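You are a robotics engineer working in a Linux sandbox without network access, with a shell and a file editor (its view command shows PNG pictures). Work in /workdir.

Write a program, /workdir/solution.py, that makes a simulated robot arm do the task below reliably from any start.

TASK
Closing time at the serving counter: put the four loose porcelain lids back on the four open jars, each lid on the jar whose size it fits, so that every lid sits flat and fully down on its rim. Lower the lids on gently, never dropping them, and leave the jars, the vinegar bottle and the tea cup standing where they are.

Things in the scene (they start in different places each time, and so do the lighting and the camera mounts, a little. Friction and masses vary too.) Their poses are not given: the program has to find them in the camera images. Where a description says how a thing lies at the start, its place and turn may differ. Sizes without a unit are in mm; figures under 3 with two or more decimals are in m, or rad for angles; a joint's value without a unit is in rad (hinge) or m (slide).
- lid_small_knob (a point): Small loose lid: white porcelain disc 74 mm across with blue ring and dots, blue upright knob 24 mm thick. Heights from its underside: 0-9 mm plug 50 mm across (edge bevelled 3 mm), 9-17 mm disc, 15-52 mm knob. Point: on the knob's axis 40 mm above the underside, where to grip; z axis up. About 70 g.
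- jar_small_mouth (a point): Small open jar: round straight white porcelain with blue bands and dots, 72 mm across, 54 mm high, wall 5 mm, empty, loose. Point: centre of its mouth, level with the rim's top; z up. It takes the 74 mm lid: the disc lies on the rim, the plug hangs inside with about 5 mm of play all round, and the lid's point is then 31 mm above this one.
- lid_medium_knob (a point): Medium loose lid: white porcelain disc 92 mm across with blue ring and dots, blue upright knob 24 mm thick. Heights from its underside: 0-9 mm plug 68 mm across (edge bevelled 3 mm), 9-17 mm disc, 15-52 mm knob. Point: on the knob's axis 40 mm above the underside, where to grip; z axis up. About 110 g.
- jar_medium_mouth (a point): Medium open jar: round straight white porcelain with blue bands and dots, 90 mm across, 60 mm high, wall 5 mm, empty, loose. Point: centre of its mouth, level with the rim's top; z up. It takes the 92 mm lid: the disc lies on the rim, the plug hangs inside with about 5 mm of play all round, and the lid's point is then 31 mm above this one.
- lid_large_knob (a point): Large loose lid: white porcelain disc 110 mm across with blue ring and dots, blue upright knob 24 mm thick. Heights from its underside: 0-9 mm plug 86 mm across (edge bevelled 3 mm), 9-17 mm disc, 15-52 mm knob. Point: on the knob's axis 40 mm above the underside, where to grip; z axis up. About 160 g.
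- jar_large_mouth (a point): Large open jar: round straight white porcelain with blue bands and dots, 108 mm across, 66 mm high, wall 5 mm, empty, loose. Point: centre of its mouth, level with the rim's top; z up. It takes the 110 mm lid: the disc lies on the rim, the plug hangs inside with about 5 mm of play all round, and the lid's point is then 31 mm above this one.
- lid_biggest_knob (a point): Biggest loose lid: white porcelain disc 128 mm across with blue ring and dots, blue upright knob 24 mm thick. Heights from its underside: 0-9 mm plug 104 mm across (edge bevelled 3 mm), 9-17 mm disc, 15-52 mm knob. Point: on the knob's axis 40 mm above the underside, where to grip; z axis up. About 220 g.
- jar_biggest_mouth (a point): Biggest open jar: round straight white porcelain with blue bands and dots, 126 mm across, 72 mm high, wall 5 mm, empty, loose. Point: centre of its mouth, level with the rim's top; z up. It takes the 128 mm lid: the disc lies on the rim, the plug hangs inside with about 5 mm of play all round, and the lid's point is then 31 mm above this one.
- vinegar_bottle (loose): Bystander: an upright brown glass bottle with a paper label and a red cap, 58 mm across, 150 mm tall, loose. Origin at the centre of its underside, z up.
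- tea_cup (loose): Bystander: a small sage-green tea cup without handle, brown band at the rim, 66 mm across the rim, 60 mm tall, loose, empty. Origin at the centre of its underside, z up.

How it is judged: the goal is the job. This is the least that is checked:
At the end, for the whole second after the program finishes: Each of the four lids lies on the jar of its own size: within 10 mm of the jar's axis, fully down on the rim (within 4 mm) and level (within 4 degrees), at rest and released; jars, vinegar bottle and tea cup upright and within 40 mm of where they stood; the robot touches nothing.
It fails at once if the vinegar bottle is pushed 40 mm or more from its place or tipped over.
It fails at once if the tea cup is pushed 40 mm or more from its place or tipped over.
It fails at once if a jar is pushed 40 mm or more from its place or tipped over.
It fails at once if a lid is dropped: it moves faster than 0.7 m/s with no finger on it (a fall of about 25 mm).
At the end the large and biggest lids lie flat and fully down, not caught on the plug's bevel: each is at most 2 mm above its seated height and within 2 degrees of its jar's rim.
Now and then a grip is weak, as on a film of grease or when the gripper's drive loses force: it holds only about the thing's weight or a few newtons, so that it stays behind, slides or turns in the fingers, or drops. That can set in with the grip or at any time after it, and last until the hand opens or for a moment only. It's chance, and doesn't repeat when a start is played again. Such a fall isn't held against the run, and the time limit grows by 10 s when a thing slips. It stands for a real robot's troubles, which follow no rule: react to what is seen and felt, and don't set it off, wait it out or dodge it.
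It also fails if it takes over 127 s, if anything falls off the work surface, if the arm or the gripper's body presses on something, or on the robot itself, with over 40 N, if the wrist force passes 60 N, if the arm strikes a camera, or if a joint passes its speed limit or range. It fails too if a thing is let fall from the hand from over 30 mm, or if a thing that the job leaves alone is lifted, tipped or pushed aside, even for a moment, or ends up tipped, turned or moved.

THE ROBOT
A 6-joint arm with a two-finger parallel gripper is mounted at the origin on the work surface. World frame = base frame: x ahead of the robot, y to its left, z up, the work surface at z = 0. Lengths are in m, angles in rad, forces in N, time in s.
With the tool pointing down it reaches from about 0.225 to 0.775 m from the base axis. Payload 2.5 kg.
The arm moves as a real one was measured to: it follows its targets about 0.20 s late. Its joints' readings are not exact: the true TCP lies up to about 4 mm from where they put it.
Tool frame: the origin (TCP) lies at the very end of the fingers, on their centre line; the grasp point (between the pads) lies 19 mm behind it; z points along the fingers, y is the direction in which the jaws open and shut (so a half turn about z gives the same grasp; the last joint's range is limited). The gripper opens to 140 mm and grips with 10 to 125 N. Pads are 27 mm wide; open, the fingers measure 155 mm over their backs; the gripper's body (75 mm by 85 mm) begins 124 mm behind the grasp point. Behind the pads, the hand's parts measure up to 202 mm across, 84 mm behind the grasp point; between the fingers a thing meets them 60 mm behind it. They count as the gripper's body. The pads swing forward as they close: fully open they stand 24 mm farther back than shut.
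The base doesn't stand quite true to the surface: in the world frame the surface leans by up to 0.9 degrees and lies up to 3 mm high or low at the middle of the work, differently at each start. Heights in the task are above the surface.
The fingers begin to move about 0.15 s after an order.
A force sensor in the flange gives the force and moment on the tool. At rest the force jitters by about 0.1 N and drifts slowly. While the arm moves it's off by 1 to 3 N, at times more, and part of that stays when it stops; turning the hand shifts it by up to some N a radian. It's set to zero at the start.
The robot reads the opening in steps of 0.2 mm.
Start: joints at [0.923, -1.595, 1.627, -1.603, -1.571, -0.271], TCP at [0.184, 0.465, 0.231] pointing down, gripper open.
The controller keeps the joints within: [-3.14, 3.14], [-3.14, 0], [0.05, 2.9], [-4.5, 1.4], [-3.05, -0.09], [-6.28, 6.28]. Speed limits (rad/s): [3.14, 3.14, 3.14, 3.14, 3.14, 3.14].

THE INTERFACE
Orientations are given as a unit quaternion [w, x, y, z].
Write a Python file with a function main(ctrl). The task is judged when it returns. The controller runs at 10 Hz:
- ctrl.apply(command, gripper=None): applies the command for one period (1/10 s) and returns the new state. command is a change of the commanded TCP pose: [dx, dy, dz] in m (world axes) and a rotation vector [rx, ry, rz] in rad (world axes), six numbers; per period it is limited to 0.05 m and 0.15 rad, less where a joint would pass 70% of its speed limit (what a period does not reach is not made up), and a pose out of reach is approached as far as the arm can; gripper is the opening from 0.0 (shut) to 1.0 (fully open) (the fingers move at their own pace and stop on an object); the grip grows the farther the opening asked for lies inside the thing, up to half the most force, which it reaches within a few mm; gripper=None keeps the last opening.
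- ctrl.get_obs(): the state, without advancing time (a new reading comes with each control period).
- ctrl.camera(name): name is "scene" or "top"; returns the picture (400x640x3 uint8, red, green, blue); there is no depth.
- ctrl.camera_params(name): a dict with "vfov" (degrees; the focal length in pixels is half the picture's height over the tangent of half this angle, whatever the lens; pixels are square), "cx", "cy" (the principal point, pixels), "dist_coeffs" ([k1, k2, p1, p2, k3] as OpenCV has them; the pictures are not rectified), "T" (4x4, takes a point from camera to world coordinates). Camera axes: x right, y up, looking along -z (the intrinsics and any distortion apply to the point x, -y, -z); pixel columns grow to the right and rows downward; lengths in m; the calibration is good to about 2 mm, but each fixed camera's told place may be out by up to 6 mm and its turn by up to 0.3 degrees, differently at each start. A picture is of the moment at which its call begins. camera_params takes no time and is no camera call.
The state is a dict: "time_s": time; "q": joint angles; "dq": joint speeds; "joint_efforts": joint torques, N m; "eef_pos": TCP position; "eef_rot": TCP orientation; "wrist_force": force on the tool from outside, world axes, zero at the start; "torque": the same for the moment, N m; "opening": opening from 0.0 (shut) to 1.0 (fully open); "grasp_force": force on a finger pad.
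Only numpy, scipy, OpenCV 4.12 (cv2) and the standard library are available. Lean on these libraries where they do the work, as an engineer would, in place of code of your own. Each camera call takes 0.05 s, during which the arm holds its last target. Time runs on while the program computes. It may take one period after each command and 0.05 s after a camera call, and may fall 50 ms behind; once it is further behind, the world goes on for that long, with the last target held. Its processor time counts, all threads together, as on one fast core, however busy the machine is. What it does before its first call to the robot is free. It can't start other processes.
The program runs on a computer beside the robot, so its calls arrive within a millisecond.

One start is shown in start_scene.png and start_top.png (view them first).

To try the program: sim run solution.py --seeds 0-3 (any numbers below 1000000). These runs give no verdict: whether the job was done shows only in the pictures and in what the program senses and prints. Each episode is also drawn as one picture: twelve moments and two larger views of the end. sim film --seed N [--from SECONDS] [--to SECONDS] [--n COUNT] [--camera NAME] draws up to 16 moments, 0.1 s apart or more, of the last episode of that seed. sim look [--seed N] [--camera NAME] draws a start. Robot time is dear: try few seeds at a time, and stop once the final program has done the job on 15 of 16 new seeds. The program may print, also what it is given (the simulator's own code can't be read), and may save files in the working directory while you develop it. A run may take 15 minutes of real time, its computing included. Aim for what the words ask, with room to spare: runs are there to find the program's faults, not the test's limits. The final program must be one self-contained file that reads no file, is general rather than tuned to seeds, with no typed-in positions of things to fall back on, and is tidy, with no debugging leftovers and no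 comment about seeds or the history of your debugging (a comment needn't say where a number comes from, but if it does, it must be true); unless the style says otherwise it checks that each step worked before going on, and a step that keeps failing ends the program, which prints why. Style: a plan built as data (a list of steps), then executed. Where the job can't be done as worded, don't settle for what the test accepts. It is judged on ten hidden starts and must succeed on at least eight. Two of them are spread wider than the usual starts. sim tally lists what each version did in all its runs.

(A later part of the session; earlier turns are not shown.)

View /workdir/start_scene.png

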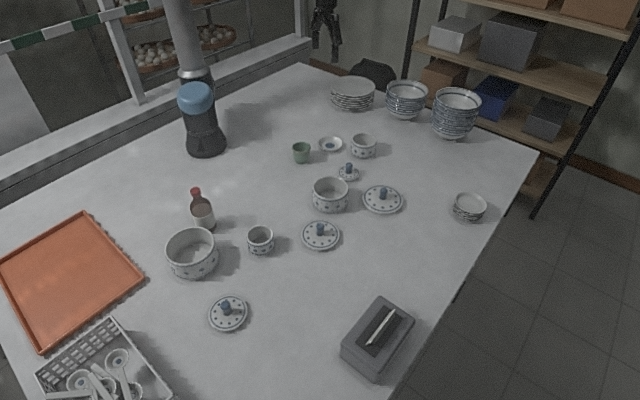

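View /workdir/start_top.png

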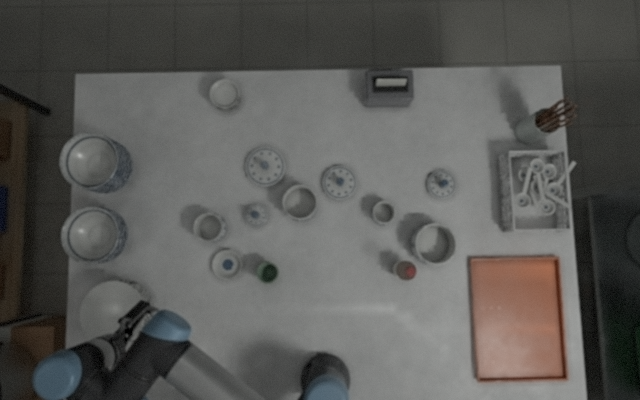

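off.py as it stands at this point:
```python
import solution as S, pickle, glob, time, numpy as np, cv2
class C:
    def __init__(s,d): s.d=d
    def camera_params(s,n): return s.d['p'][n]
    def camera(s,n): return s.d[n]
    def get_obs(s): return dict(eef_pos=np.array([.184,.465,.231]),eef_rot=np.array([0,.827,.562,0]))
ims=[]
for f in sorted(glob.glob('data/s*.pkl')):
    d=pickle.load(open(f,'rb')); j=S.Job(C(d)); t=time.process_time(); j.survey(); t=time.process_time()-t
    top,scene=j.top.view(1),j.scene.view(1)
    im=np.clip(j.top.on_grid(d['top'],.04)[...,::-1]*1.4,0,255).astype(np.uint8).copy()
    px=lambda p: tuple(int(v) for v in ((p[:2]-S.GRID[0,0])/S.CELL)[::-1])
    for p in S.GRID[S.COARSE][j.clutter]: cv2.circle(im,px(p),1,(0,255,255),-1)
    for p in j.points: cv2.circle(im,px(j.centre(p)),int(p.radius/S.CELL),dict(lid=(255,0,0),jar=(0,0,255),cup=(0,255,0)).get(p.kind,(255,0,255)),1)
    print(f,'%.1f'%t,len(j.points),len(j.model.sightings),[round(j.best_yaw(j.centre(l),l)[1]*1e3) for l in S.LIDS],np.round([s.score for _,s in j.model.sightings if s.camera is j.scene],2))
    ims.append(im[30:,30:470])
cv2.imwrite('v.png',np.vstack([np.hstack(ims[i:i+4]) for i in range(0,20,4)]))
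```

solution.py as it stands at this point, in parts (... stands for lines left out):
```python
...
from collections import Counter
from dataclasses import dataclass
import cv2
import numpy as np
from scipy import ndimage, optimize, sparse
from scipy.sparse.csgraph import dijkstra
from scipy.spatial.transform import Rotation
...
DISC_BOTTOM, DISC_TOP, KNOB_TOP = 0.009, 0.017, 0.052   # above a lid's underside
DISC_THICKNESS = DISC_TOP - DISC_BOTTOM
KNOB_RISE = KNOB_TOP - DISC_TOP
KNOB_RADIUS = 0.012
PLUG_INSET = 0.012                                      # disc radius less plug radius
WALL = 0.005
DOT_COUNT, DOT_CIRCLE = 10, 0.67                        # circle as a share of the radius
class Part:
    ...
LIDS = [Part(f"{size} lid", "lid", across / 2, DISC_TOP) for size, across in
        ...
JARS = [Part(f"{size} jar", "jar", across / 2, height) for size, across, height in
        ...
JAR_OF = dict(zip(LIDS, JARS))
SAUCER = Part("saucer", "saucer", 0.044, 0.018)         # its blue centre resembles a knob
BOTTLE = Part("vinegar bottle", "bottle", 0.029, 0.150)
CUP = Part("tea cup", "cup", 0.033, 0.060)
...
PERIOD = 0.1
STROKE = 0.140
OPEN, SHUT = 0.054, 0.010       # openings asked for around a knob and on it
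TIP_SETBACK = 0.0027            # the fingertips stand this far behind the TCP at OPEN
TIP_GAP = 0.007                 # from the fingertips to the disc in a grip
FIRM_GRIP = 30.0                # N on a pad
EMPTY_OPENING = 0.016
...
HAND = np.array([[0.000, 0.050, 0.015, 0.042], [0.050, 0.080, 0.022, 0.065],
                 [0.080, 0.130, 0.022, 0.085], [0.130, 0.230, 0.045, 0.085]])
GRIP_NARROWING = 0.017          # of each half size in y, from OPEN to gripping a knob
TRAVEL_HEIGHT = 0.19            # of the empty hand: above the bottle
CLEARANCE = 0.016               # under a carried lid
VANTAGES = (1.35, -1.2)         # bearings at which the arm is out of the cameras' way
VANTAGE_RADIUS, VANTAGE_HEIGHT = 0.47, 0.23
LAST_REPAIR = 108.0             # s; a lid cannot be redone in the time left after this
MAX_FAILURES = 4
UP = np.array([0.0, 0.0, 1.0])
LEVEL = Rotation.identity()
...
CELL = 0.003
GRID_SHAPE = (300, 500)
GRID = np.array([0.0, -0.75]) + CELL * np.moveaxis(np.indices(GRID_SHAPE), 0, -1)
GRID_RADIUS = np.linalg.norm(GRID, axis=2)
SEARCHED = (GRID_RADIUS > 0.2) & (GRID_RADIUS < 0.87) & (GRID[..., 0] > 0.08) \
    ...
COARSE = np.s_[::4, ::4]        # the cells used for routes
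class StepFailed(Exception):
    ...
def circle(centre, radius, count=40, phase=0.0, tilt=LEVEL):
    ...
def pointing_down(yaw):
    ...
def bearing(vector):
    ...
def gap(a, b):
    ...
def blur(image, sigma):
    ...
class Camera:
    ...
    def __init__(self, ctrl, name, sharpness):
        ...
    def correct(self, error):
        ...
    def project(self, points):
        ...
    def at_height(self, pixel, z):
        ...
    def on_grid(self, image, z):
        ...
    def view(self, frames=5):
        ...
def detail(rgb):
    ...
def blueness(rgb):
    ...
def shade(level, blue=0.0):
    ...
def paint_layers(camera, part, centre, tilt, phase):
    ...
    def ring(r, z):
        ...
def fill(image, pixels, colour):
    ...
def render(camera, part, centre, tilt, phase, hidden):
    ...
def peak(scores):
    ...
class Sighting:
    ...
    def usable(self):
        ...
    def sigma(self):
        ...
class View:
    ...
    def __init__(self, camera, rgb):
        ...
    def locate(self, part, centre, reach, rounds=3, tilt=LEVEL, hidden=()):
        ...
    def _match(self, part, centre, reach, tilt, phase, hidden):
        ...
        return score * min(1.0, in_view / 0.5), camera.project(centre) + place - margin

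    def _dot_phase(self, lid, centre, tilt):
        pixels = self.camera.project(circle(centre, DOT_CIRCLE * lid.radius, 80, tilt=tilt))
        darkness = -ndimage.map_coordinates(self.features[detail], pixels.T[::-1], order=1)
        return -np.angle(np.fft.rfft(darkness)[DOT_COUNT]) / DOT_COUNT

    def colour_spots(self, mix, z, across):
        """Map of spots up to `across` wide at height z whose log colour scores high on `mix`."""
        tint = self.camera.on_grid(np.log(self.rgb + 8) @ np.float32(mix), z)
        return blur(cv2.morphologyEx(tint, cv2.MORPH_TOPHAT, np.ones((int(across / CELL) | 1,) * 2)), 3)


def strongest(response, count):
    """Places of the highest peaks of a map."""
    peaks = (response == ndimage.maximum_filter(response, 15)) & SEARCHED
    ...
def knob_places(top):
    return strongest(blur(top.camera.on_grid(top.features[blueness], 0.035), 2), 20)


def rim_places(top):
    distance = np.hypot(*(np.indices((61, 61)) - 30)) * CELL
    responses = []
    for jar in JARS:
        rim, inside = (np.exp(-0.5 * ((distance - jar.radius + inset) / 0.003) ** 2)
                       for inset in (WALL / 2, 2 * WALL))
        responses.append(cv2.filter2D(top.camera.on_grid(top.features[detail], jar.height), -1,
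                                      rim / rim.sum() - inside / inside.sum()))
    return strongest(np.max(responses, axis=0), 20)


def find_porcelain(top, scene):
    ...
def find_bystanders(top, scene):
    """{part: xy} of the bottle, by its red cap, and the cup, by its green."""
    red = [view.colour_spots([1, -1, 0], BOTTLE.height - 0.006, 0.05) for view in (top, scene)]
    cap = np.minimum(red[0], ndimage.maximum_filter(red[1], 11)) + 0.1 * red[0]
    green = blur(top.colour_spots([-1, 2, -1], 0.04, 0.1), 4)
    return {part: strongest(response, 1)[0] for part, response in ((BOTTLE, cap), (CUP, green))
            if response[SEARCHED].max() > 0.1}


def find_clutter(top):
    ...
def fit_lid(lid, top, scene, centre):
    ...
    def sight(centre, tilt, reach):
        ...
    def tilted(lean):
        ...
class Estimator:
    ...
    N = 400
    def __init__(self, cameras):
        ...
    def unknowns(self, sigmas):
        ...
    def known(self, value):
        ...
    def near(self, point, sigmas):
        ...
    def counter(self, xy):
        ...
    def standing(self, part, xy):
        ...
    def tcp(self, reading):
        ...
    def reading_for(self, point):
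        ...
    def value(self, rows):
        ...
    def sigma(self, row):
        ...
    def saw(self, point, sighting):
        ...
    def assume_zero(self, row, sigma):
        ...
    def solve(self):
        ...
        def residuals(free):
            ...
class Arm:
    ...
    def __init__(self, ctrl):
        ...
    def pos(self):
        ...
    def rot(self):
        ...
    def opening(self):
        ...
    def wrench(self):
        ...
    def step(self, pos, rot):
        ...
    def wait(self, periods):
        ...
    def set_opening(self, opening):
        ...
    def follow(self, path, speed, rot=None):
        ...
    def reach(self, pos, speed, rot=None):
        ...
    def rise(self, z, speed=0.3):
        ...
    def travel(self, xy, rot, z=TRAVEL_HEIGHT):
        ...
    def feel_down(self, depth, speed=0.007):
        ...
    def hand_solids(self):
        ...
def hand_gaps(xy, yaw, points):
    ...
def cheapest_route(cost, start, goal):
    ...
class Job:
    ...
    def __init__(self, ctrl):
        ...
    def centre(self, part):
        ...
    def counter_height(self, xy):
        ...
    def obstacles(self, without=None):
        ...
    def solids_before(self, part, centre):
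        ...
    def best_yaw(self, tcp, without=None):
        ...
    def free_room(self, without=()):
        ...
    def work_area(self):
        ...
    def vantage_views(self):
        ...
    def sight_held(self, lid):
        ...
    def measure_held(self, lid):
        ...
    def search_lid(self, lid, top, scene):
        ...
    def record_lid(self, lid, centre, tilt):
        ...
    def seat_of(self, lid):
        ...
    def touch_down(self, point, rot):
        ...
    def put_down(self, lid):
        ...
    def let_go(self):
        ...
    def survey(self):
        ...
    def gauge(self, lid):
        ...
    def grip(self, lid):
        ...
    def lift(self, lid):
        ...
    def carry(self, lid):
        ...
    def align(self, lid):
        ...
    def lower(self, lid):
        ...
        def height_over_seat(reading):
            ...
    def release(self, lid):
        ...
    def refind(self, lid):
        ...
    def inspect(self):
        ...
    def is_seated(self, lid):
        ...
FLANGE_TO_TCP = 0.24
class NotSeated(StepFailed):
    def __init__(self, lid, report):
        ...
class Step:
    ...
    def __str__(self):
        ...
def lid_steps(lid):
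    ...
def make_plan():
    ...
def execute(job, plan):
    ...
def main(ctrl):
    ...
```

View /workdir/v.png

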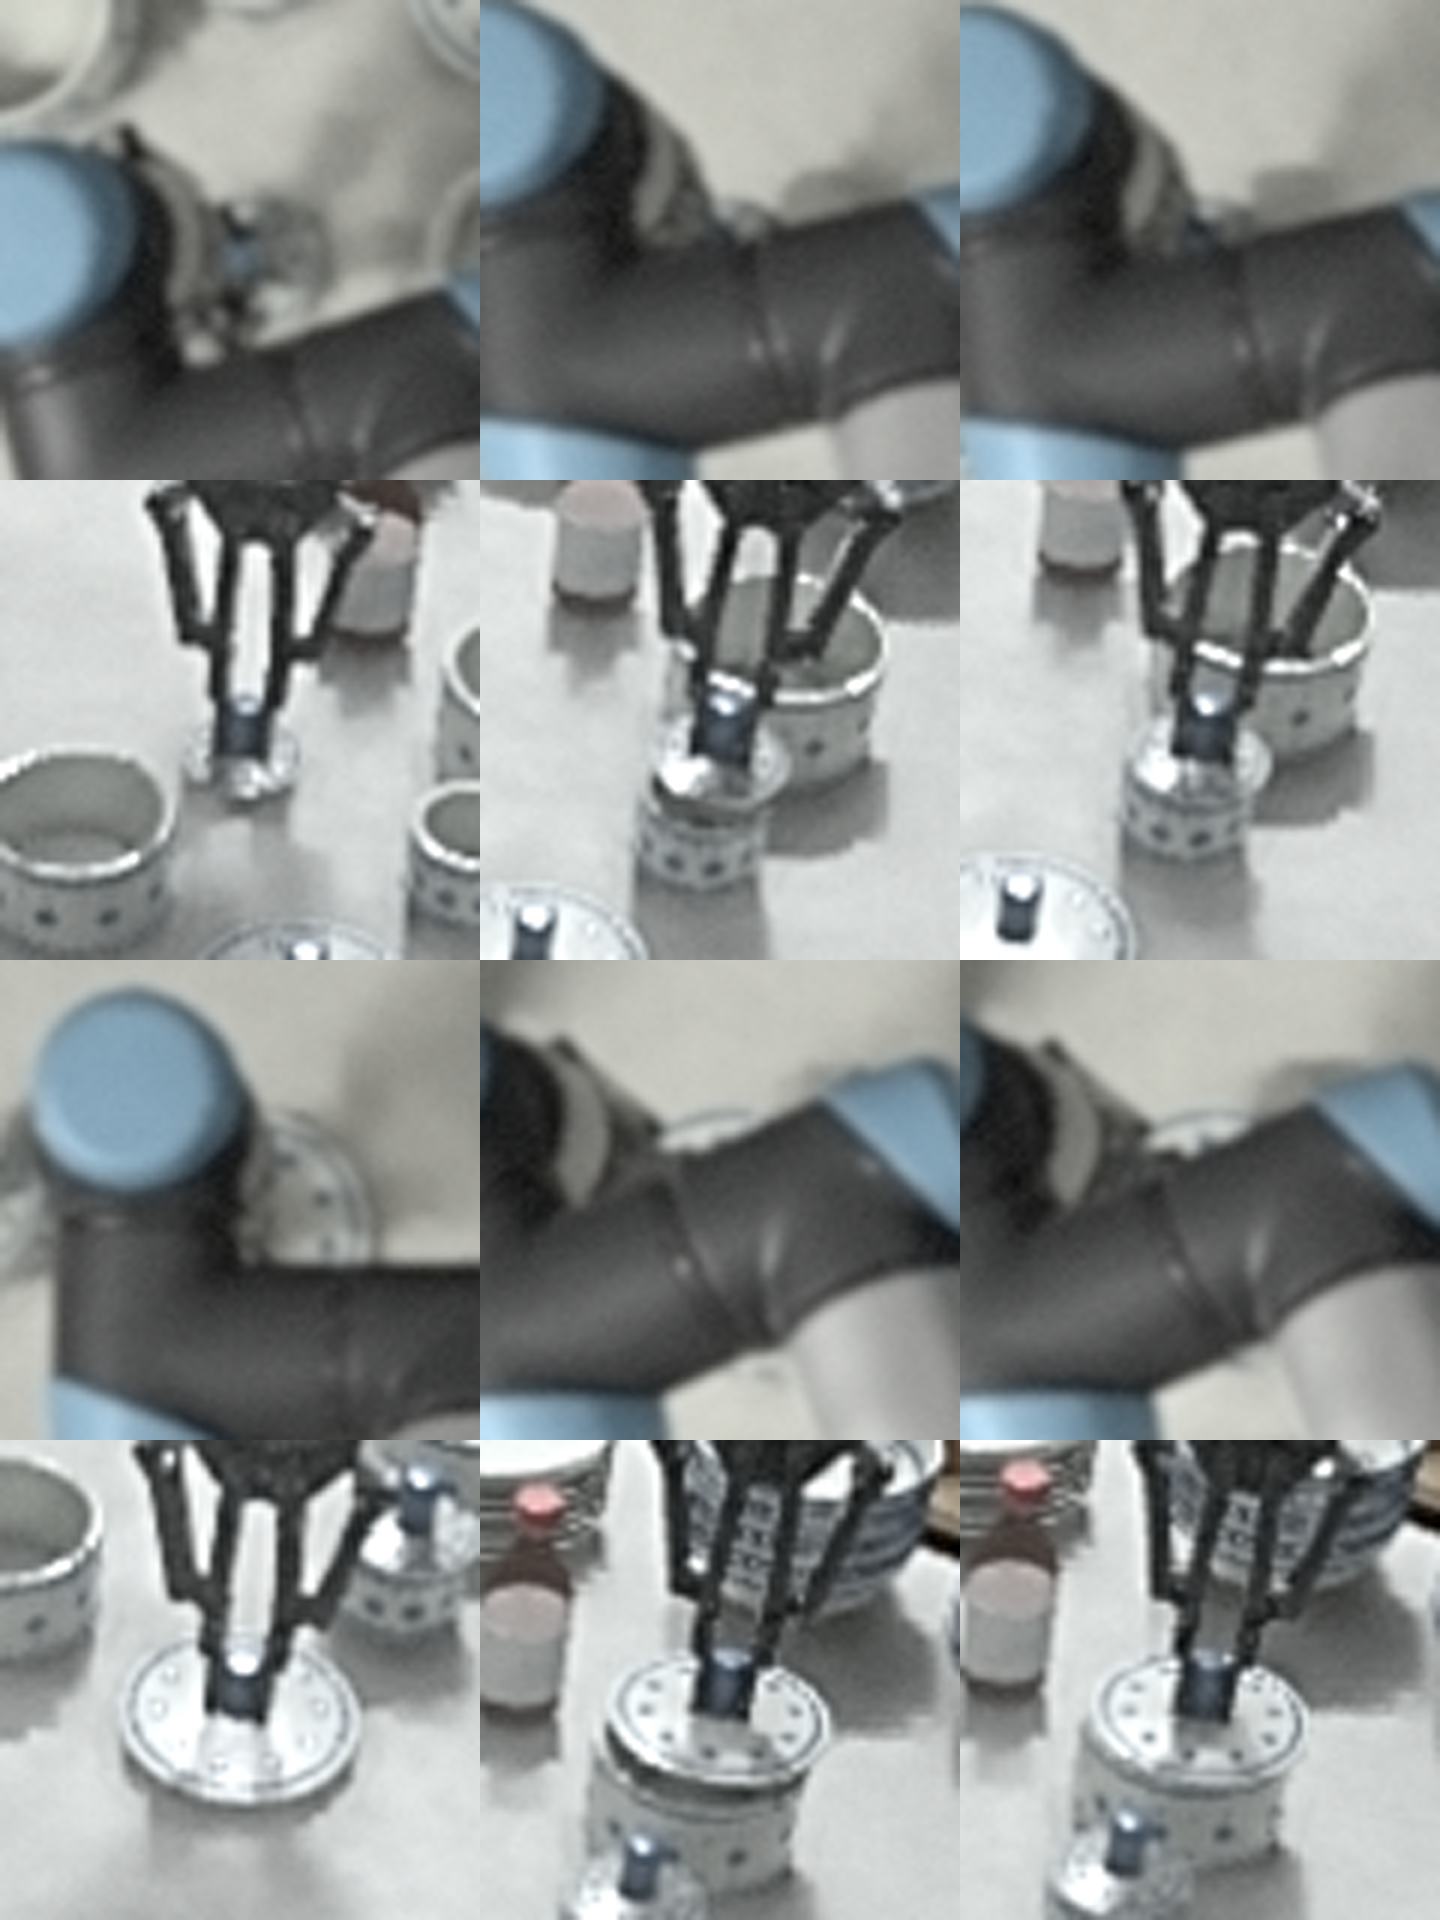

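```bash
cd /workdir; cat > o2.py <<'E'
from solution import *
import pickle,glob
src=open('off.py').read(); exec(src[src.index('class C'):src.index('ims=[]')])
for f in sorted(glob.glob('data/s*.pkl')):
    d=pickle.load(open(f,'rb')); j=Job(C(d)); top,scene=j.top.view(1),j.scene.view(1)
    red = [view.colour_spots([1, -1, 0], BOTTLE.height - 0.006, 0.05) for view in (top, scene)]
    cap = np.minimum(red[0], ndimage.maximum_filter(red[1], 11)) + 0.1 * red[0]
    green = blur(top.colour_spots([-1, 2, -1], 0.04, 0.1), 4)
    v=lambda m:[ (np.round(p,2).tolist(),round(float(m[tuple(np.round((p-GRID[0,0])/CELL).astype(int))]),2)) for p in strongest(m,2)]
    print(f[5:8],v(cap),v(green))
print([p.name for p in find_porcelain(*[c.view(1) for j in [Job(C(pickle.load(open('data/s18.pkl','rb'))))] for c in (j.top,j.scene)])])
E
python3 o2.py; wc solution.py
```

```text
s00 [([0.39, 0.44], 0.33), ([0.15, -0.65], 0.05)] [([0.76, -0.4], 0.3), ([0.16, 0.48], 0.06)]
s01 [([0.64, -0.1], 0.43), ([0.21, -0.64], 0.04)] [([0.51, 0.03], 0.29), ([0.17, 0.5], 0.08)]
s02 [([0.57, 0.46], 0.28), ([0.16, -0.65], 0.04)] [([0.38, 0.34], 0.37), ([0.19, 0.47], 0.07)]
s03 [([0.33, -0.3], 0.45), ([0.22, -0.65], 0.04)] [([0.35, 0.33], 0.34), ([0.17, 0.46], 0.06)]
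s04 [([0.55, 0.46], 0.42), ([0.15, -0.66], 0.06)] [([0.76, -0.39], 0.33), ([0.17, 0.5], 0.1)]
s05 [([0.54, 0.42], 0.39), ([0.16, -0.64], 0.05)] [([0.61, 0.25], 0.32), ([0.19, 0.5], 0.06)]
s06 [([0.65, 0.27], 0.33), ([0.13, -0.67], 0.04)] [([0.49, -0.44], 0.2), ([0.15, 0.5], 0.08)]
s07 [([0.37, 0.09], 0.47), ([0.19, -0.65], 0.05)] [([0.42, 0.3], 0.32), ([0.17, 0.47], 0.06)]
s08 [([0.35, -0.34], 0.39), ([0.16, -0.66], 0.1)] [([0.53, 0.43], 0.3), ([0.34, -0.42], 0.12)]
s09 [([0.5, 0.47], 0.33), ([0.13, -0.65], 0.05)] [([0.69, 0.14], 0.32), ([0.2, 0.48], 0.06)]
s10 [([0.55, 0.49], 0.36), ([0.17, -0.65], 0.04)] [([0.36, 0.37], 0.17), ([0.15, 0.51], 0.05)]
s11 [([0.37, 0.35], 0.42), ([0.14, -0.66], 0.06)] [([0.64, -0.1], 0.29), ([0.18, 0.51], 0.06)]
s12 [([0.32, -0.35], 0.38), ([0.17, -0.65], 0.08)] [([0.66, 0.48], 0.3), ([0.32, -0.42], 0.13)]
s13 [([0.47, 0.17], 0.34), ([0.2, -0.65], 0.04)] [([0.35, 0.34], 0.18), ([0.15, 0.47], 0.06)]
s14 [([0.5, 0.41], 0.41), ([0.16, -0.65], 0.06)] [([0.4, -0.36], 0.34), ([0.17, 0.49], 0.07)]
s15 [([0.66, 0.13], 0.3), ([0.19, -0.65], 0.05)] [([0.6, -0.27], 0.17), ([0.19, 0.5], 0.07)]
s16 [([0.64, 0.1], 0.45), ([0.19, -0.67], 0.14)] [([0.63, 0.29], 0.31), ([0.17, 0.5], 0.06)]
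s17 [([0.47, 0.02], 0.36), ([0.2, -0.64], 0.05)] [([0.38, 0.37], 0.17), ([0.15, 0.52], 0.06)]
s18 [([0.35, 0.36], 0.32), ([0.2, -0.65], 0.04)] [([0.63, 0.31], 0.3), ([0.19, 0.5], 0.06)]
s19 [([0.47, 0.47], 0.35), ([0.2, -0.65], 0.09)] [([0.68, -0.13], 0.3), ([0.17, 0.51], 0.08)]
['biggest lid', 'large lid', 'medium lid', 'small lid', 'large jar', 'medium jar', 'small jar', 'saucer']
 1048  5360 48374 solution.py
```

```bash
cd /workdir; python3 - <<'E'
s=open('solution.py').read()
s=s.replace('''    def colour_spots(self, mix, z, across):
        """Map of spots up to `across` wide at height z whose log colour scores high on `mix`."""
        tint = self.camera.on_grid(np.log(self.rgb + 8) @ np.float32(mix), z)
''','''    def colour_spots(self, channel, z, across):
        """Map of spots up to `across` wide at height z in which one colour channel stands out."""
        log = np.log(self.rgb + 8)
        log -= np.median(log[::4, ::4], axis=(0, 1))
        tint = np.maximum(log[..., channel] - np.delete(log, channel, axis=2).max(axis=2), 0)
        tint = self.camera.on_grid(tint, z)
''').replace("colour_spots([1, -1, 0],","colour_spots(0,").replace("colour_spots([-1, 2, -1],","colour_spots(1,").replace(".max() > 0.1}",".max() > 0.05}")
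open('solution.py','w').write(s)
s=open('o2.py').read().replace("[1, -1, 0]","0").replace("[-1, 2, -1]","1")
s=s[:s.index("    print(f[5")]+"""    import solution; old=solution.strongest; solution.strongest=lambda m,n: old(m,80)
    rp,kp=rim_places(top),knob_places(top); F=find_porcelain(top,scene); solution.strongest=old
    print(f[5:8],[x[1] for x in v(cap)],v(green),[(int(np.argmin(gap(pl,F[p][0].centre))),round(gap(pl,F[p][0].centre).min()*1e3)) for pl,ps in ((kp,LIDS),(rp,JARS)) for p in ps])
"""
open('o2.py','w').write(s)
E
export OMP_NUM_THREADS=1 OPENBLAS_NUM_THREADS=1; python3 o2.py
```

```text
s00 [0.28, 0.05] [([0.76, -0.4], 0.12), ([0.57, 0.44], 0.02)] [(1, 1), (4, 1), (3, 2), (2, 2), (2, 1), (6, 1), (10, 3), (0, 2)]
s01 [0.34, 0.04] [([0.51, 0.03], 0.12), ([0.47, -0.65], 0.04)] [(2, 3), (5, 3), (1, 1), (3, 3), (12, 1), (17, 1), (11, 3), (8, 1)]
s02 [0.21, 0.04] [([0.38, 0.34], 0.13), ([0.56, 0.45], 0.0)] [(2, 0), (1, 2), (4, 2), (3, 1), (9, 2), (8, 1), (4, 3), (2, 2)]
s03 [0.42, 0.04] [([0.35, 0.33], 0.14), ([0.58, 0.06], 0.01)] [(2, 2), (5, 1), (3, 2), (1, 2), (4, 3), (6, 2), (3, 2), (0, 2)]
s04 [0.38, 0.06] [([0.76, -0.39], 0.11), ([0.21, 0.58], 0.0)] [(2, 2), (4, 1), (3, 3), (1, 2), (19, 3), (12, 2), (11, 2), (5, 1)]
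s05 [0.34, 0.05] [([0.61, 0.25], 0.14), ([0.16, 0.59], 0.01)] [(1, 1), (2, 1), (3, 3), (4, 3), (2, 1), (8, 2), (5, 1), (4, 2)]
s06 [0.28, 0.04] [([0.49, -0.44], 0.09), ([0.22, 0.56], 0.01)] [(1, 2), (7, 2), (2, 1), (3, 3), (14, 2), (13, 1), (9, 3), (7, 1)]
s07 [0.44, 0.05] [([0.43, 0.3], 0.13), ([0.6, -0.39], 0.02)] [(1, 2), (2, 0), (3, 1), (4, 2), (5, 2), (6, 3), (3, 1), (1, 0)]
s08 [0.35, 0.1] [([0.52, 0.43], 0.11), ([0.49, -0.57], 0.01)] [(1, 2), (2, 1), (3, 2), (4, 2), (9, 1), (3, 2), (2, 1), (4, 3)]
s09 [0.28, 0.05] [([0.69, 0.14], 0.12), ([0.22, 0.58], 0.01)] [(4, 1), (2, 2), (3, 1), (1, 2), (9, 2), (8, 2), (1, 3), (2, 1)]
s10 [0.3, 0.04] [([0.36, 0.37], 0.07), ([0.4, -0.55], 0.01)] [(2, 1), (11, 1), (10, 1), (4, 2), (10, 3), (9, 1), (11, 2), (4, 3)]
s11 [0.38, 0.06] [([0.64, -0.1], 0.11), ([0.58, -0.58], 0.01)] [(1, 2), (2, 3), (3, 1), (4, 1), (7, 4), (9, 1), (8, 2), (10, 2)]
s12 [0.35, 0.08] [([0.66, 0.48], 0.13), ([0.3, -0.31], 0.01)] [(4, 1), (2, 2), (1, 1), (3, 1), (6, 2), (2, 2), (4, 0), (1, 3)]
s13 [0.27, 0.04] [([0.35, 0.34], 0.08), ([0.47, 0.14], 0.01)] [(1, 1), (0, 1), (3, 1), (2, 1), (7, 1), (8, 1), (3, 1), (5, 1)]
s14 [0.36, 0.06] [([0.4, -0.36], 0.14), ([0.15, 0.6], 0.0)] [(2, 2), (5, 1), (6, 1), (7, 0), (6, 3), (4, 3), (5, 3), (2, 3)]
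s15 [0.24, 0.05] [([0.6, -0.27], 0.05), ([0.65, 0.11], 0.0)] [(3, 3), (4, 3), (5, 0), (1, 3), (6, 1), (3, 2), (5, 3), (2, 1)]
s16 [0.43, 0.14] [([0.63, 0.29], 0.13), ([0.46, 0.21], 0.01)] [(1, 1), (3, 2), (2, 2), (4, 2), (10, 3), (4, 3), (1, 1), (0, 3)]
s17 [0.33, 0.05] [([0.38, 0.37], 0.06), ([0.46, -0.61], 0.02)] [(2, 1), (1, 2), (4, 1), (3, 3), (9, 3), (3, 0), (6, 2), (4, 0)]
s18 [0.25, 0.04] [([0.63, 0.31], 0.11), ([0.41, -0.62], 0.02)] [(2, 4), (4, 2), (3, 0), (1, 3), (24, 1), (14, 1), (16, 1), (3, 0)]
s19 [0.3, 0.09] [([0.68, -0.14], 0.11), ([0.63, -0.35], 0.01)] [(2, 2), (3, 3), (4, 1), (1, 1), (6, 1), (5, 2), (2, 0), (1, 0)]
```

```bash
cd /workdir; python3 - <<'E'
s=open('solution.py').read()
s=s.replace("axis=0), 20)","axis=0), 45)").replace("0.035), 2), 20)","0.035), 2), 25)")
s=s.replace('''    return {part: strongest(response, 1)[0] for part, response in ((BOTTLE, cap), (CUP, green))
            if response[SEARCHED].max() > 0.05}''','''    return {part: strongest(response, 1)[0] for part, response, least in ((BOTTLE, cap, 0.1), (CUP, green, 0.03))
            if response[SEARCHED].max() > least}''')
open('solution.py','w').write(s)
E
cat > hook.py <<'E'

import pickle as _p
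_main=main
class _Spy:
    def __init__(s,c): s.c=c; s.log=[]; s.ims=[]
    def __getattr__(s,n): return getattr(s.c,n)
    def apply(s,cmd,g=None):
        o=s.c.apply(cmd,g); s.log.append((np.array(cmd),g,o)); return o
def main(ctrl):
    spy=_Spy(ctrl); v=Camera.view
    def view(self,frames=5):
        r=v(self,frames); spy.ims.append((ctrl.get_obs(),self.name,r.rgb.astype(np.float16),self.pos.copy(),self.R.copy())); return r
    Camera.view=view
    P={n:ctrl.camera_params(n) for n in('top','scene')}; k='%.6f'%P['top']['T'][0,3]; print('key',k)
    try: _main(spy)
    finally: _p.dump((spy.log,spy.ims,P),open('/workdir/logs/%s.pkl'%k,'wb'))
E
mkdir -p logs; cat > run.sh <<'E'
cat solution.py hook.py $2 > dev.py; sim run dev.py --seeds $1 > last.log; cat last.log >> all.log
python3 - <<'P'
import re,os
for s,k in re.findall(r'seed (\d+):.*?key ([\d.]+)',open('last.log').read(),re.S):
    if os.path.exists(f'logs/{k}.pkl'): os.rename(f'logs/{k}.pkl',f'logs/s{s}.pkl')
P
grep -v 'release\|not needed\|key \|printed\|survey:' last.log
E
export OMP_NUM_THREADS=1 OPENBLAS_NUM_THREADS=1; python3 off.py | cut -c1-40 | tail -3; bash run.sh 0-1
```

View /workdir/v.png

```text
data/s17.pkl 3.1 11 16 [52, 63, 43, 35] 
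data/s18.pkl 3.0 11 16 [135, 45, 54, 93]
data/s19.pkl 3.2 11 16 [107, 56, 134, 30
seed 0: ran (91.82 s, 3.82 s of it while the program computed)
  peaks (forces smoothed over 0.04 s; joint_speed as a share of its limit): {'wrist_N': 17.95, 'joint_speed': 0.41}
      8.6 s  gauge biggest lid: touched the counter 216 mm from the jar
     13.6 s  grip biggest lid: match 0.71, -0.4 mm along the pads
     14.6 s  lift biggest lid: match 0.71
     18.4 s  carry biggest lid: 304 mm at 96 mm above the counter
     18.8 s  align biggest lid: match 0.80, corrected by [-1.1 -0.2] mm
     22.0 s  lower biggest lid: felt the rim -0.6 mm from where it was expected
     29.9 s  grip large lid: match 0.92, +0.1 mm along the pads
     30.9 s  lift large lid: match 0.93
     35.8 s  carry large lid: 542 mm at 85 mm above the counter
     36.2 s  align large lid: match 0.73, corrected by [0.  0.6] mm
     39.2 s  lower large lid: felt the rim +0.9 mm from where it was expected
     45.6 s  grip medium lid: match 0.84, +0.1 mm along the pads
     51.2 s  lift medium lid FAILED: the grip is weak: the lid slid 19 mm
     54.6 s  refind medium lid: at [ 0.556 -0.168  0.018], tilted 0 deg, match 1.77
     60.9 s  grip medium lid: match 0.83, -0.1 mm along the pads
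     61.9 s  lift medium lid: match 0.84
     65.1 s  carry medium lid: 236 mm at 74 mm above the counter
     65.6 s  align medium lid: match 0.87, corrected by [-0.8 -0.5] mm
     69.7 s  lower medium lid: felt the rim -6.6 mm from where it was expected
     77.0 s  grip small lid: match 0.56, -0.0 mm along the pads
     78.0 s  lift small lid: match 0.64
     81.0 s  carry small lid: 170 mm at 77 mm above the counter
     81.5 s  align small lid: match 0.59, corrected by [ 0.  -0.1] mm
     84.8 s  lower small lid: felt the rim -1.1 mm from where it was expected
     88.1 s  inspect: biggest lid [ 1.2 -0.7 -0.4] mm; large lid [ 1.3 -0.5  0.7] mm; medium lid [-0.2  0.   0.7] mm; small lid [ 1.5 -0.1 -2.3] mm
    All four lids are on their jars.
seed 1: ran (92.12 s, 2.72 s of it while the program computed)
  peaks (forces smoothed over 0.04 s; joint_speed as a share of its limit): {'wrist_N': 27.71, 'joint_speed': 0.34}
      8.2 s  gauge biggest lid: touched the counter 125 mm from the jar
     14.8 s  grip biggest lid: match 0.93, +0.1 mm along the pads
     15.8 s  lift biggest lid: match 0.92
     22.0 s  carry biggest lid: 842 mm at 92 mm above the counter
     22.4 s  align biggest lid: match 0.71, corrected by [1.8 1.5] mm
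     25.9 s  lower biggest lid: felt the rim -2.6 mm from where it was expected
     33.5 s  grip large lid: match 0.92, +0.4 mm along the pads
     34.5 s  lift large lid: match 0.92
     38.2 s  carry large lid: 267 mm at 84 mm above the counter
     38.6 s  align large lid: match 0.73, corrected by [0.5 0.6] mm
     42.0 s  lower large lid: felt the rim -1.4 mm from where it was expected
     48.6 s  grip medium lid: match 0.62, -0.5 mm along the pads
     51.6 s  lift medium lid FAILED: the grip is weak: the lid slid 0 mm
     55.0 s  refind medium lid: at [0.454 0.145 0.018], tilted 0 deg, match 1.66
     61.6 s  grip medium lid: match 0.65, -0.3 mm along the pads
     62.6 s  lift medium lid: match 0.65
     65.6 s  carry medium lid: 123 mm at 76 mm above the counter
     66.0 s  align medium lid: match 0.59, corrected by [0.1 0.2] mm
     69.1 s  lower medium lid: felt the rim +0.3 mm from where it was expected
     75.1 s  grip small lid: match 0.48, -0.1 mm along the pads
     76.1 s  lift small lid: match 0.59
     82.4 s  carry small lid: 632 mm at 125 mm above the counter
     82.9 s  align small lid: match 0.78, corrected by [ 0.7 -0. ] mm
     85.9 s  lower small lid: felt the rim +0.6 mm from where it was expected
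     89.4 s  inspect: biggest lid [ 1.9 -3.4 -0.4] mm; large lid [ 0.8 -0.9 -0.4] mm; medium lid [ 0.8 -1.   0.4] mm; small lid [-0.2  0.9 -0.3] mm
    All four lids are on their jars.
seed 0 drawn, picture: /workdir/pics/film_48_0.png
seed 1 drawn, picture: /workdir/pics/film_48_1.png
2 run
```

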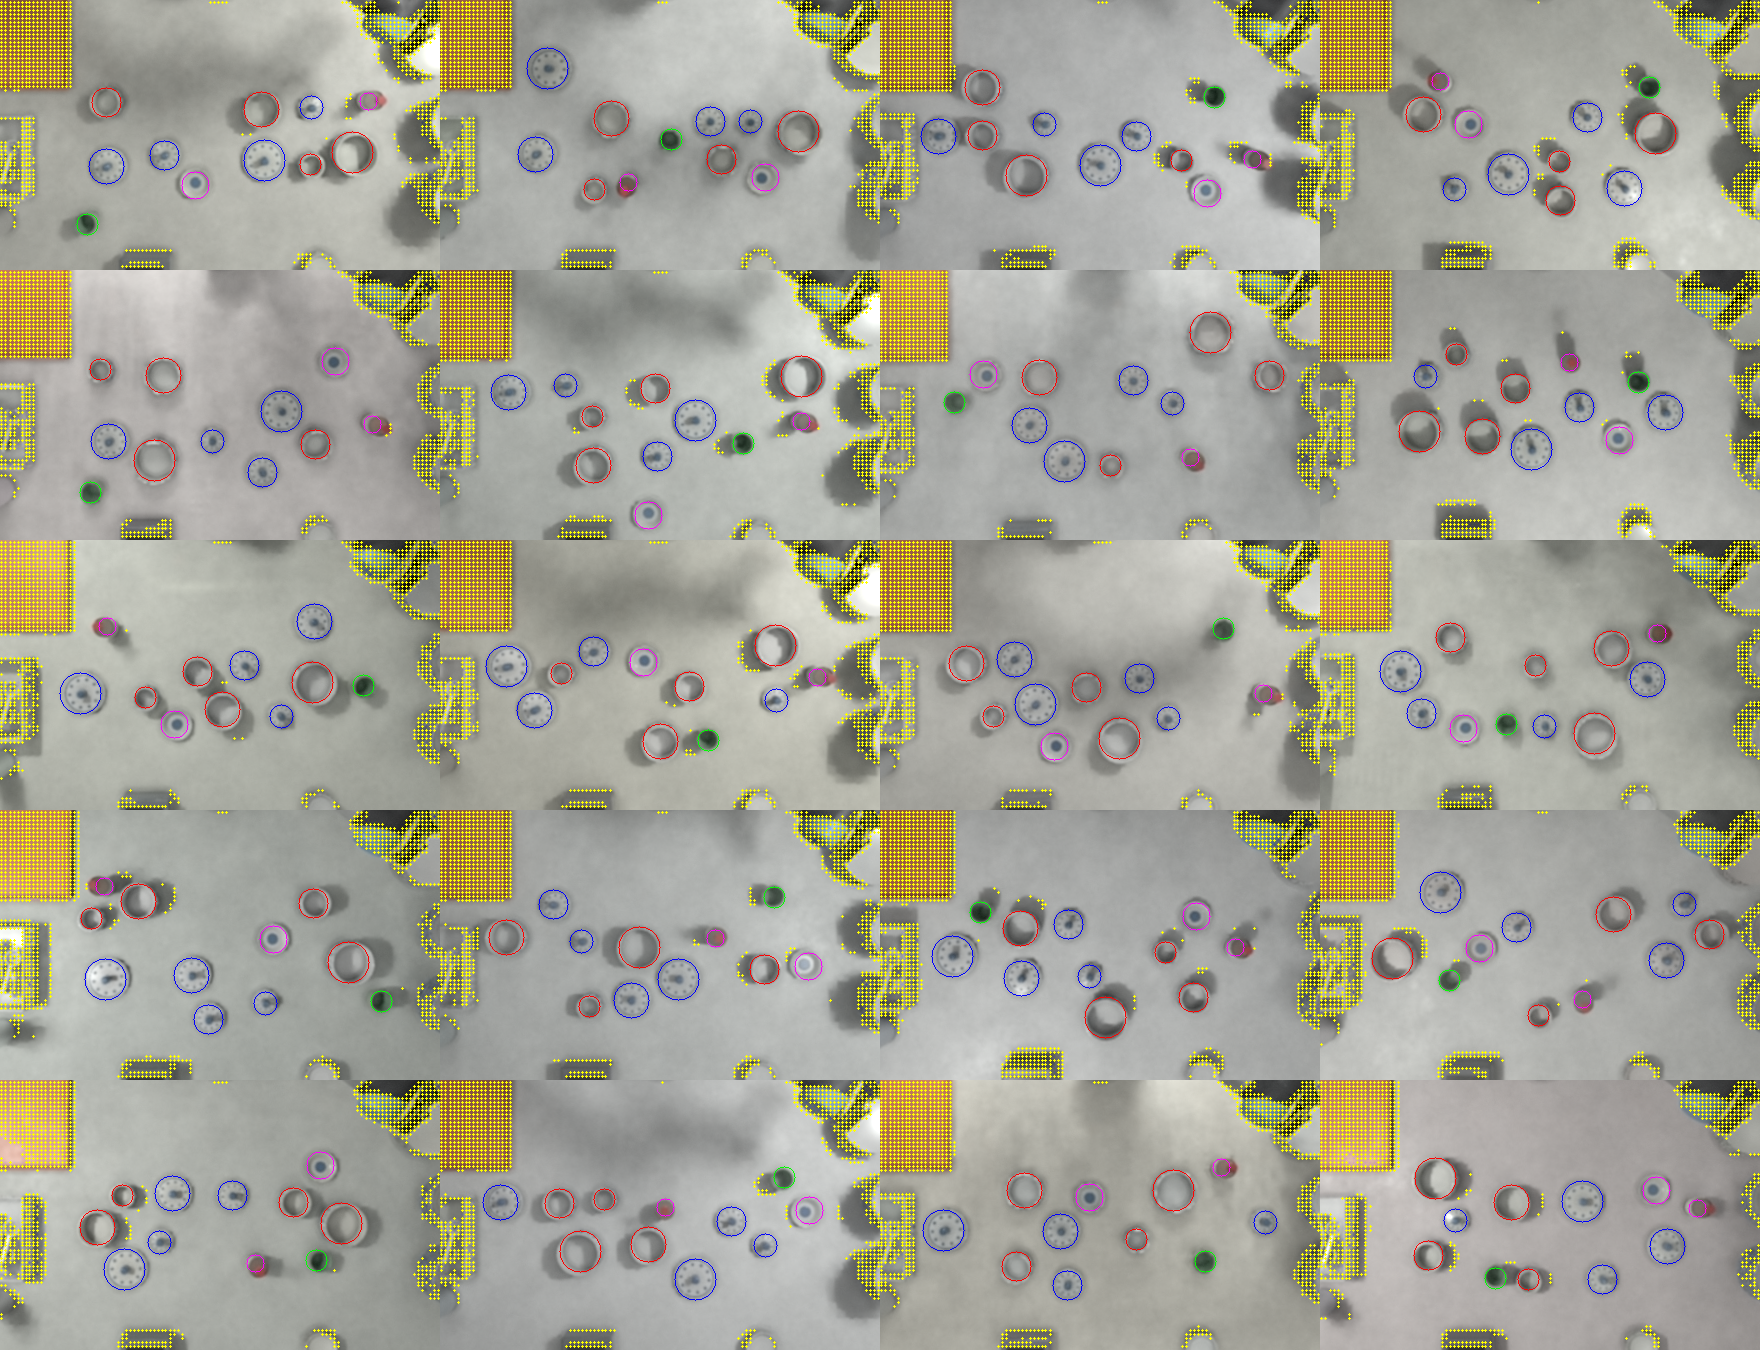

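```bash
cd /workdir; cat > lg.py <<'E'
import pickle,sys,numpy as np
np.set_printoptions(precision=2,suppress=True,linewidth=200)
log,_,_=pickle.load(open(f'logs/s{sys.argv[1]}.pkl','rb'));a,b=map(float,sys.argv[2:4]);k=int(sys.argv[4]) if len(sys.argv)>4 else 1
for c,g,o in log[::k]:
    if a<=o['time_s']<=b: print('%.1f'%o['time_s'],(o['eef_pos']*1e3).round(1),o['wrist_force'].round(1),o['torque'],'%.1f %.1f'%(o['opening']*140,o['grasp_force']))
E
python3 lg.py 0 44.8 51.3 2; echo; python3 lg.py 0 65 70.4 2; echo; python3 lg.py 1 47.6 52 2
cat > pk.py <<'E'
import pickle,sys,numpy as np
for s in sys.argv[1:]:
    log,_,_=pickle.load(open(f'logs/s{s}.pkl','rb'))
    F=np.array([o['wrist_force'] for _,_,o in log]);t=np.array([o['time_s'] for _,_,o in log]);g=np.array([o['grasp_force'] for _,_,o in log]);op=np.array([o['opening']*140 for _,_,o in log]);cmd=np.array([x[1] or 1 for x in log])
    from scipy import ndimage as nd
    d=np.linalg.norm(F-nd.median_filter(F,(31,1)),axis=1); pk=(d==nd.maximum_filter(d,21))&(d>4)
    weak=(nd.minimum_filter1d((cmd<.1)*1,5,origin=2)>0)&(g<50); L,n=nd.label(weak)
    print(s,'peaks',[(round(float(a),1),int(b)) for a,b in zip(t[pk],d[pk])],'\n   weak',[(round(t[L==i][0],1),round(t[L==i][-1],1),round(g[L==i].min(),1),round(op[L==i].min())) for i in range(1,n+1)])
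E
python3 pk.py 0 1 | sed 's/np.float64//g'
```

View /workdir/pics/film_48_1.png

```text
44.9 [ 555.9 -166.2   18. ] [  6.2 -12.5  -0.4] [-0.46 -0.22 -0.13] 53.9 0.0
45.1 [ 556.  -166.3   24.1] [  6.2 -13.3  -0.2] [-0.47 -0.23 -0.13] 53.9 0.0
45.3 [ 556.  -166.3   25.5] [  6.2 -13.   -0.7] [-0.47 -0.22 -0.14] 44.0 0.0
45.5 [ 556.2 -166.4   26. ] [  6.3 -13.4   2.6] [-0.45 -0.33 -0.13] 20.9 61.8
45.9 [ 555.9 -166.2   25.8] [  6.2 -12.7  -1.1] [-0.4  -0.26 -0.14] 23.7 4.2
46.1 [ 555.9 -166.2   31.5] [  5.9 -13.5  -0.4] [-0.43 -0.24 -0.13] 23.7 3.7
46.3 [ 556.  -166.4   41.6] [  6.  -13.5  -0.5] [-0.5  -0.2  -0.14] 23.5 4.1
46.5 [ 556.  -166.3   45.1] [  5.9 -13.1  -0.8] [-0.5  -0.21 -0.13] 23.5 4.2
47.0 [ 555.9 -166.3   45.8] [  6.1 -13.   -1. ] [-0.46 -0.22 -0.14] 23.5 4.2
47.2 [ 556.  -166.3   49.3] [  6.  -13.1  -0.2] [-0.49 -0.19 -0.12] 23.3 4.2
47.4 [ 556.  -166.3   51.3] [  6.1 -13.3  -0.4] [-0.5  -0.19 -0.13] 23.3 4.2
47.6 [ 556.  -166.3   51.6] [  5.9 -12.8   0.1] [-0.47 -0.18 -0.13] 23.3 4.2
47.8 [ 556.  -166.3   50.5] [  6.  -13.1   0.4] [-0.49 -0.18 -0.14] 23.3 4.8
48.0 [ 556.  -166.3   48.6] [  6.4 -13.1   0.6] [-0.48 -0.2  -0.14] 23.3 5.7
48.2 [ 556.  -166.3   46.6] [  5.9 -13.5   0.3] [-0.5  -0.2  -0.13] 23.5 4.3
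48.4 [ 556.  -166.4   44.6] [  6.1 -13.1   0.5] [-0.48 -0.21 -0.13] 23.5 4.3
48.6 [ 556.  -166.3   42.6] [  6.  -13.1   0.8] [-0.47 -0.22 -0.14] 23.5 4.3
48.8 [ 556.  -166.3   40.6] [  6.2 -13.1   0.5] [-0.46 -0.22 -0.14] 23.5 4.3
49.0 [ 556.  -166.3   38.6] [  6.2 -13.1   0.5] [-0.46 -0.22 -0.13] 23.7 4.3
49.2 [ 556.  -166.3   36.6] [  5.7 -12.8   1. ] [-0.45 -0.23 -0.13] 23.7 4.3
49.4 [ 556.  -166.3   34.6] [  6.3 -12.8   0.9] [-0.42 -0.27 -0.13] 23.7 4.3
49.6 [ 556.  -166.3   32.6] [  6.2 -13.    0.6] [-0.38 -0.29 -0.13] 23.7 4.3
49.8 [ 556.  -166.2   30.6] [  6.2 -13.2   0.8] [-0.34 -0.33 -0.13] 23.7 4.3
50.0 [ 556.  -166.2   28.6] [  6.5 -12.9   0.5] [-0.32 -0.34 -0.13] 23.7 4.3
50.2 [ 556.  -166.3   26.6] [  6.5 -12.5   0.4] [-0.33 -0.34 -0.14] 23.7 4.3
50.4 [ 556.1 -166.2   24.6] [  6.6 -12.8   0.8] [-0.32 -0.34 -0.13] 23.7 4.3
50.6 [ 556.1 -166.2   22.6] [  6.5 -12.6   0.4] [-0.34 -0.33 -0.13] 23.7 4.3
50.8 [ 556.  -166.2   20.6] [  6.3 -12.9   0.6] [-0.34 -0.33 -0.13] 23.7 4.3
51.0 [ 556.  -166.3   18.6] [  6.2 -12.8   0.5] [-0.34 -0.34 -0.13] 23.7 4.3
51.2 [ 556.5 -166.8   17.6] [  4.4 -14.5  11.9] [-0.67  0.22 -0.13] 24.3 7.2

65.0 [ 396.4 -339.    98.7] [ 7.2 -9.6 -1.1] [-0.35 -0.26 -0.12] 22.9 17.2
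65.5 [ 396.3 -339.1   98.7] [ 7.4 -9.4 -1.2] [-0.35 -0.27 -0.11] 23.1 15.8
65.7 [ 395.9 -339.4   98.7] [ 7.5 -9.7 -0.7] [-0.35 -0.26 -0.1 ] 23.1 15.8
65.9 [ 395.6 -339.6   95.5] [  7.4 -10.   -0.5] [-0.37 -0.27 -0.11] 23.1 15.8
66.1 [ 395.5 -339.6   89.9] [  7.4 -10.1  -1. ] [-0.35 -0.27 -0.11] 23.1 15.8
66.3 [ 395.5 -339.6   88.1] [ 7.1 -9.9 -0.8] [-0.36 -0.26 -0.11] 23.1 15.8
66.5 [ 395.5 -339.6   87.7] [ 7.4 -9.7 -0.6] [-0.35 -0.26 -0.11] 23.1 15.8
66.7 [ 395.6 -339.6   86.9] [  7.2 -10.2  -0.9] [-0.36 -0.27 -0.12] 23.1 15.8
66.9 [ 395.5 -339.6   85.6] [ 7.4 -9.8 -1.1] [-0.36 -0.25 -0.1 ] 23.1 15.8
67.1 [ 395.5 -339.6   84.2] [ 7.4 -9.8 -0.9] [-0.35 -0.26 -0.11] 23.1 15.8
67.3 [ 395.5 -339.6   82.8] [ 7.3 -9.9 -0.7] [-0.36 -0.27 -0.11] 23.1 15.8
67.5 [ 395.5 -339.6   81.4] [ 7.4 -9.9 -0.4] [-0.34 -0.27 -0.1 ] 23.1 15.8
67.7 [ 395.5 -339.6   79.9] [  7.5 -10.   -0.8] [-0.36 -0.26 -0.11] 23.1 15.8
67.9 [ 395.5 -339.6   78.6] [ 7.4 -9.8 -0.7] [-0.36 -0.26 -0.11] 23.1 15.8
68.1 [ 395.6 -339.6   77.2] [ 7.  -9.8 -0.7] [-0.35 -0.26 -0.1 ] 23.1 15.8
68.3 [ 395.5 -339.6   75.7] [  7.  -10.2  -0.7] [-0.36 -0.25 -0.11] 23.1 15.8
68.5 [ 395.6 -339.7   74.6] [ 7.2 -9.7  1.7] [-0.28 -0.29 -0.1 ] 23.1 15.8
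68.7 [ 395.6 -339.7   73.2] [  7.1 -10.2   2. ] [-0.29 -0.28 -0.11] 23.1 15.8
68.9 [ 395.6 -339.7   71.8] [ 7.  -9.6  1.7] [-0.26 -0.28 -0.11] 23.1 15.8
69.1 [ 395.7 -339.7   70.4] [ 7.2 -9.7  1.7] [-0.24 -0.29 -0.12] 23.1 15.8
69.3 [ 395.7 -339.7   69. ] [ 6.9 -9.7  2. ] [-0.23 -0.3  -0.11] 23.1 15.8
69.5 [ 395.7 -339.7   67.6] [ 7.3 -9.4  1.5] [-0.23 -0.3  -0.12] 23.3 15.8
69.7 [ 396.1 -340.    67. ] [ 6.6 -7.2 12.9] [ 0.77 -0.22 -0.1 ] 23.5 16.2
69.9 [ 395.7 -339.7   67.1] [ 7.4 -9.9 -0.2] [-0.35 -0.25 -0.11] 33.4 0.0
70.1 [ 395.6 -339.7   67.3] [ 7.2 -9.7 -0. ] [-0.36 -0.27 -0.11] 53.9 0.0
70.3 [ 395.6 -339.6   67.3] [  7.5 -10.    0. ] [-0.37 -0.26 -0.11] 53.9 0.0

47.8 [455.9 146.6  14.7] [-8.3  1.5  0. ] [-0.01  0.05 -0.07] 53.9 0.0
48.0 [455.5 146.6  20.6] [-8.3  1.3  0. ] [ 0.01  0.03 -0.06] 53.9 0.0
48.2 [455.5 146.6  24. ] [-8.3  1.1  0.3] [-0.01  0.03 -0.07] 53.9 0.0
48.4 [455.6 146.6  24.6] [-8.   1.2  8.5] [-0.08  0.21 -0.06] 20.9 62.5
48.6 [455.7 146.6  24.7] [-7.7  1.   2.5] [ 0.06 -0.17 -0.06] 20.9 62.1
49.0 [455.3 146.6  26.3] [-8.5  1.1 -1.5] [-0.    0.04 -0.07] 22.7 22.3
49.2 [455.4 146.5  35.8] [-8.2  1.1 -0.9] [-0.01  0.03 -0.07] 22.7 22.3
49.4 [455.5 146.5  42.9] [-8.2  1.  -1.2] [ 0.01  0.04 -0.07] 22.7 22.3
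49.6 [455.4 146.6  44.3] [-8.1  1.1 -1.1] [ 0.    0.04 -0.07] 22.7 22.3
50.0 [455.4 146.5  42.7] [-8.4  1.3 -0.4] [-0.    0.03 -0.06] 22.7 22.3
50.2 [455.3 146.5  35.3] [-8.2  1.1 -1.2] [-0.    0.02 -0.07] 22.7 22.3
50.4 [455.3 146.5  32.5] [-8.2  1.1 -0.4] [-0.    0.02 -0.07] 22.7 22.3
50.6 [455.4 146.5  32. ] [-8.4  0.9 -0.3] [-0.01  0.02 -0.06] 22.7 22.3
50.8 [455.3 146.6  30.7] [-8.2  1.1 -0.4] [-0.01  0.03 -0.08] 22.7 22.3
51.0 [455.4 146.5  28.8] [-8.1  1.3 -0.3] [-0.    0.02 -0.06] 22.7 22.3
51.2 [455.3 146.6  26.8] [-8.2  1.4 -0.9] [ 0.    0.03 -0.07] 22.7 22.3
51.4 [455.3 146.6  24.8] [-8.2  1.5 -0.7] [-0.01  0.03 -0.07] 22.7 22.3
51.6 [455.6 146.5  23.2] [-8.7  1.   2.6] [-0.14  0.04 -0.07] 22.7 22.5
51.8 [455.4 146.5  23.8] [-8.2  1.2  0.2] [-0.01  0.03 -0.06] 32.6 0.0
0 peaks [(1.8, 4), (7.4, 9), (12.7, 15), (22.0, 6), (29.0, 12), (39.2, 10), (44.7, 11), (51.2, 11), (60.0, 15), (69.7, 12), (76.1, 18), (84.8, 8)] 
   weak [((45.9), (51.2), (3.2), 23), ((65.0), (69.7), (15.8), 23)]
1 peaks [(7.0, 27), (13.9, 15), (25.9, 8), (32.6, 8), (42.0, 16), (47.7, 18), (60.7, 18), (69.1, 10), (74.2, 13), (85.9, 5)] 
   weak [((48.9), (51.6), (22.3), 23)]
```

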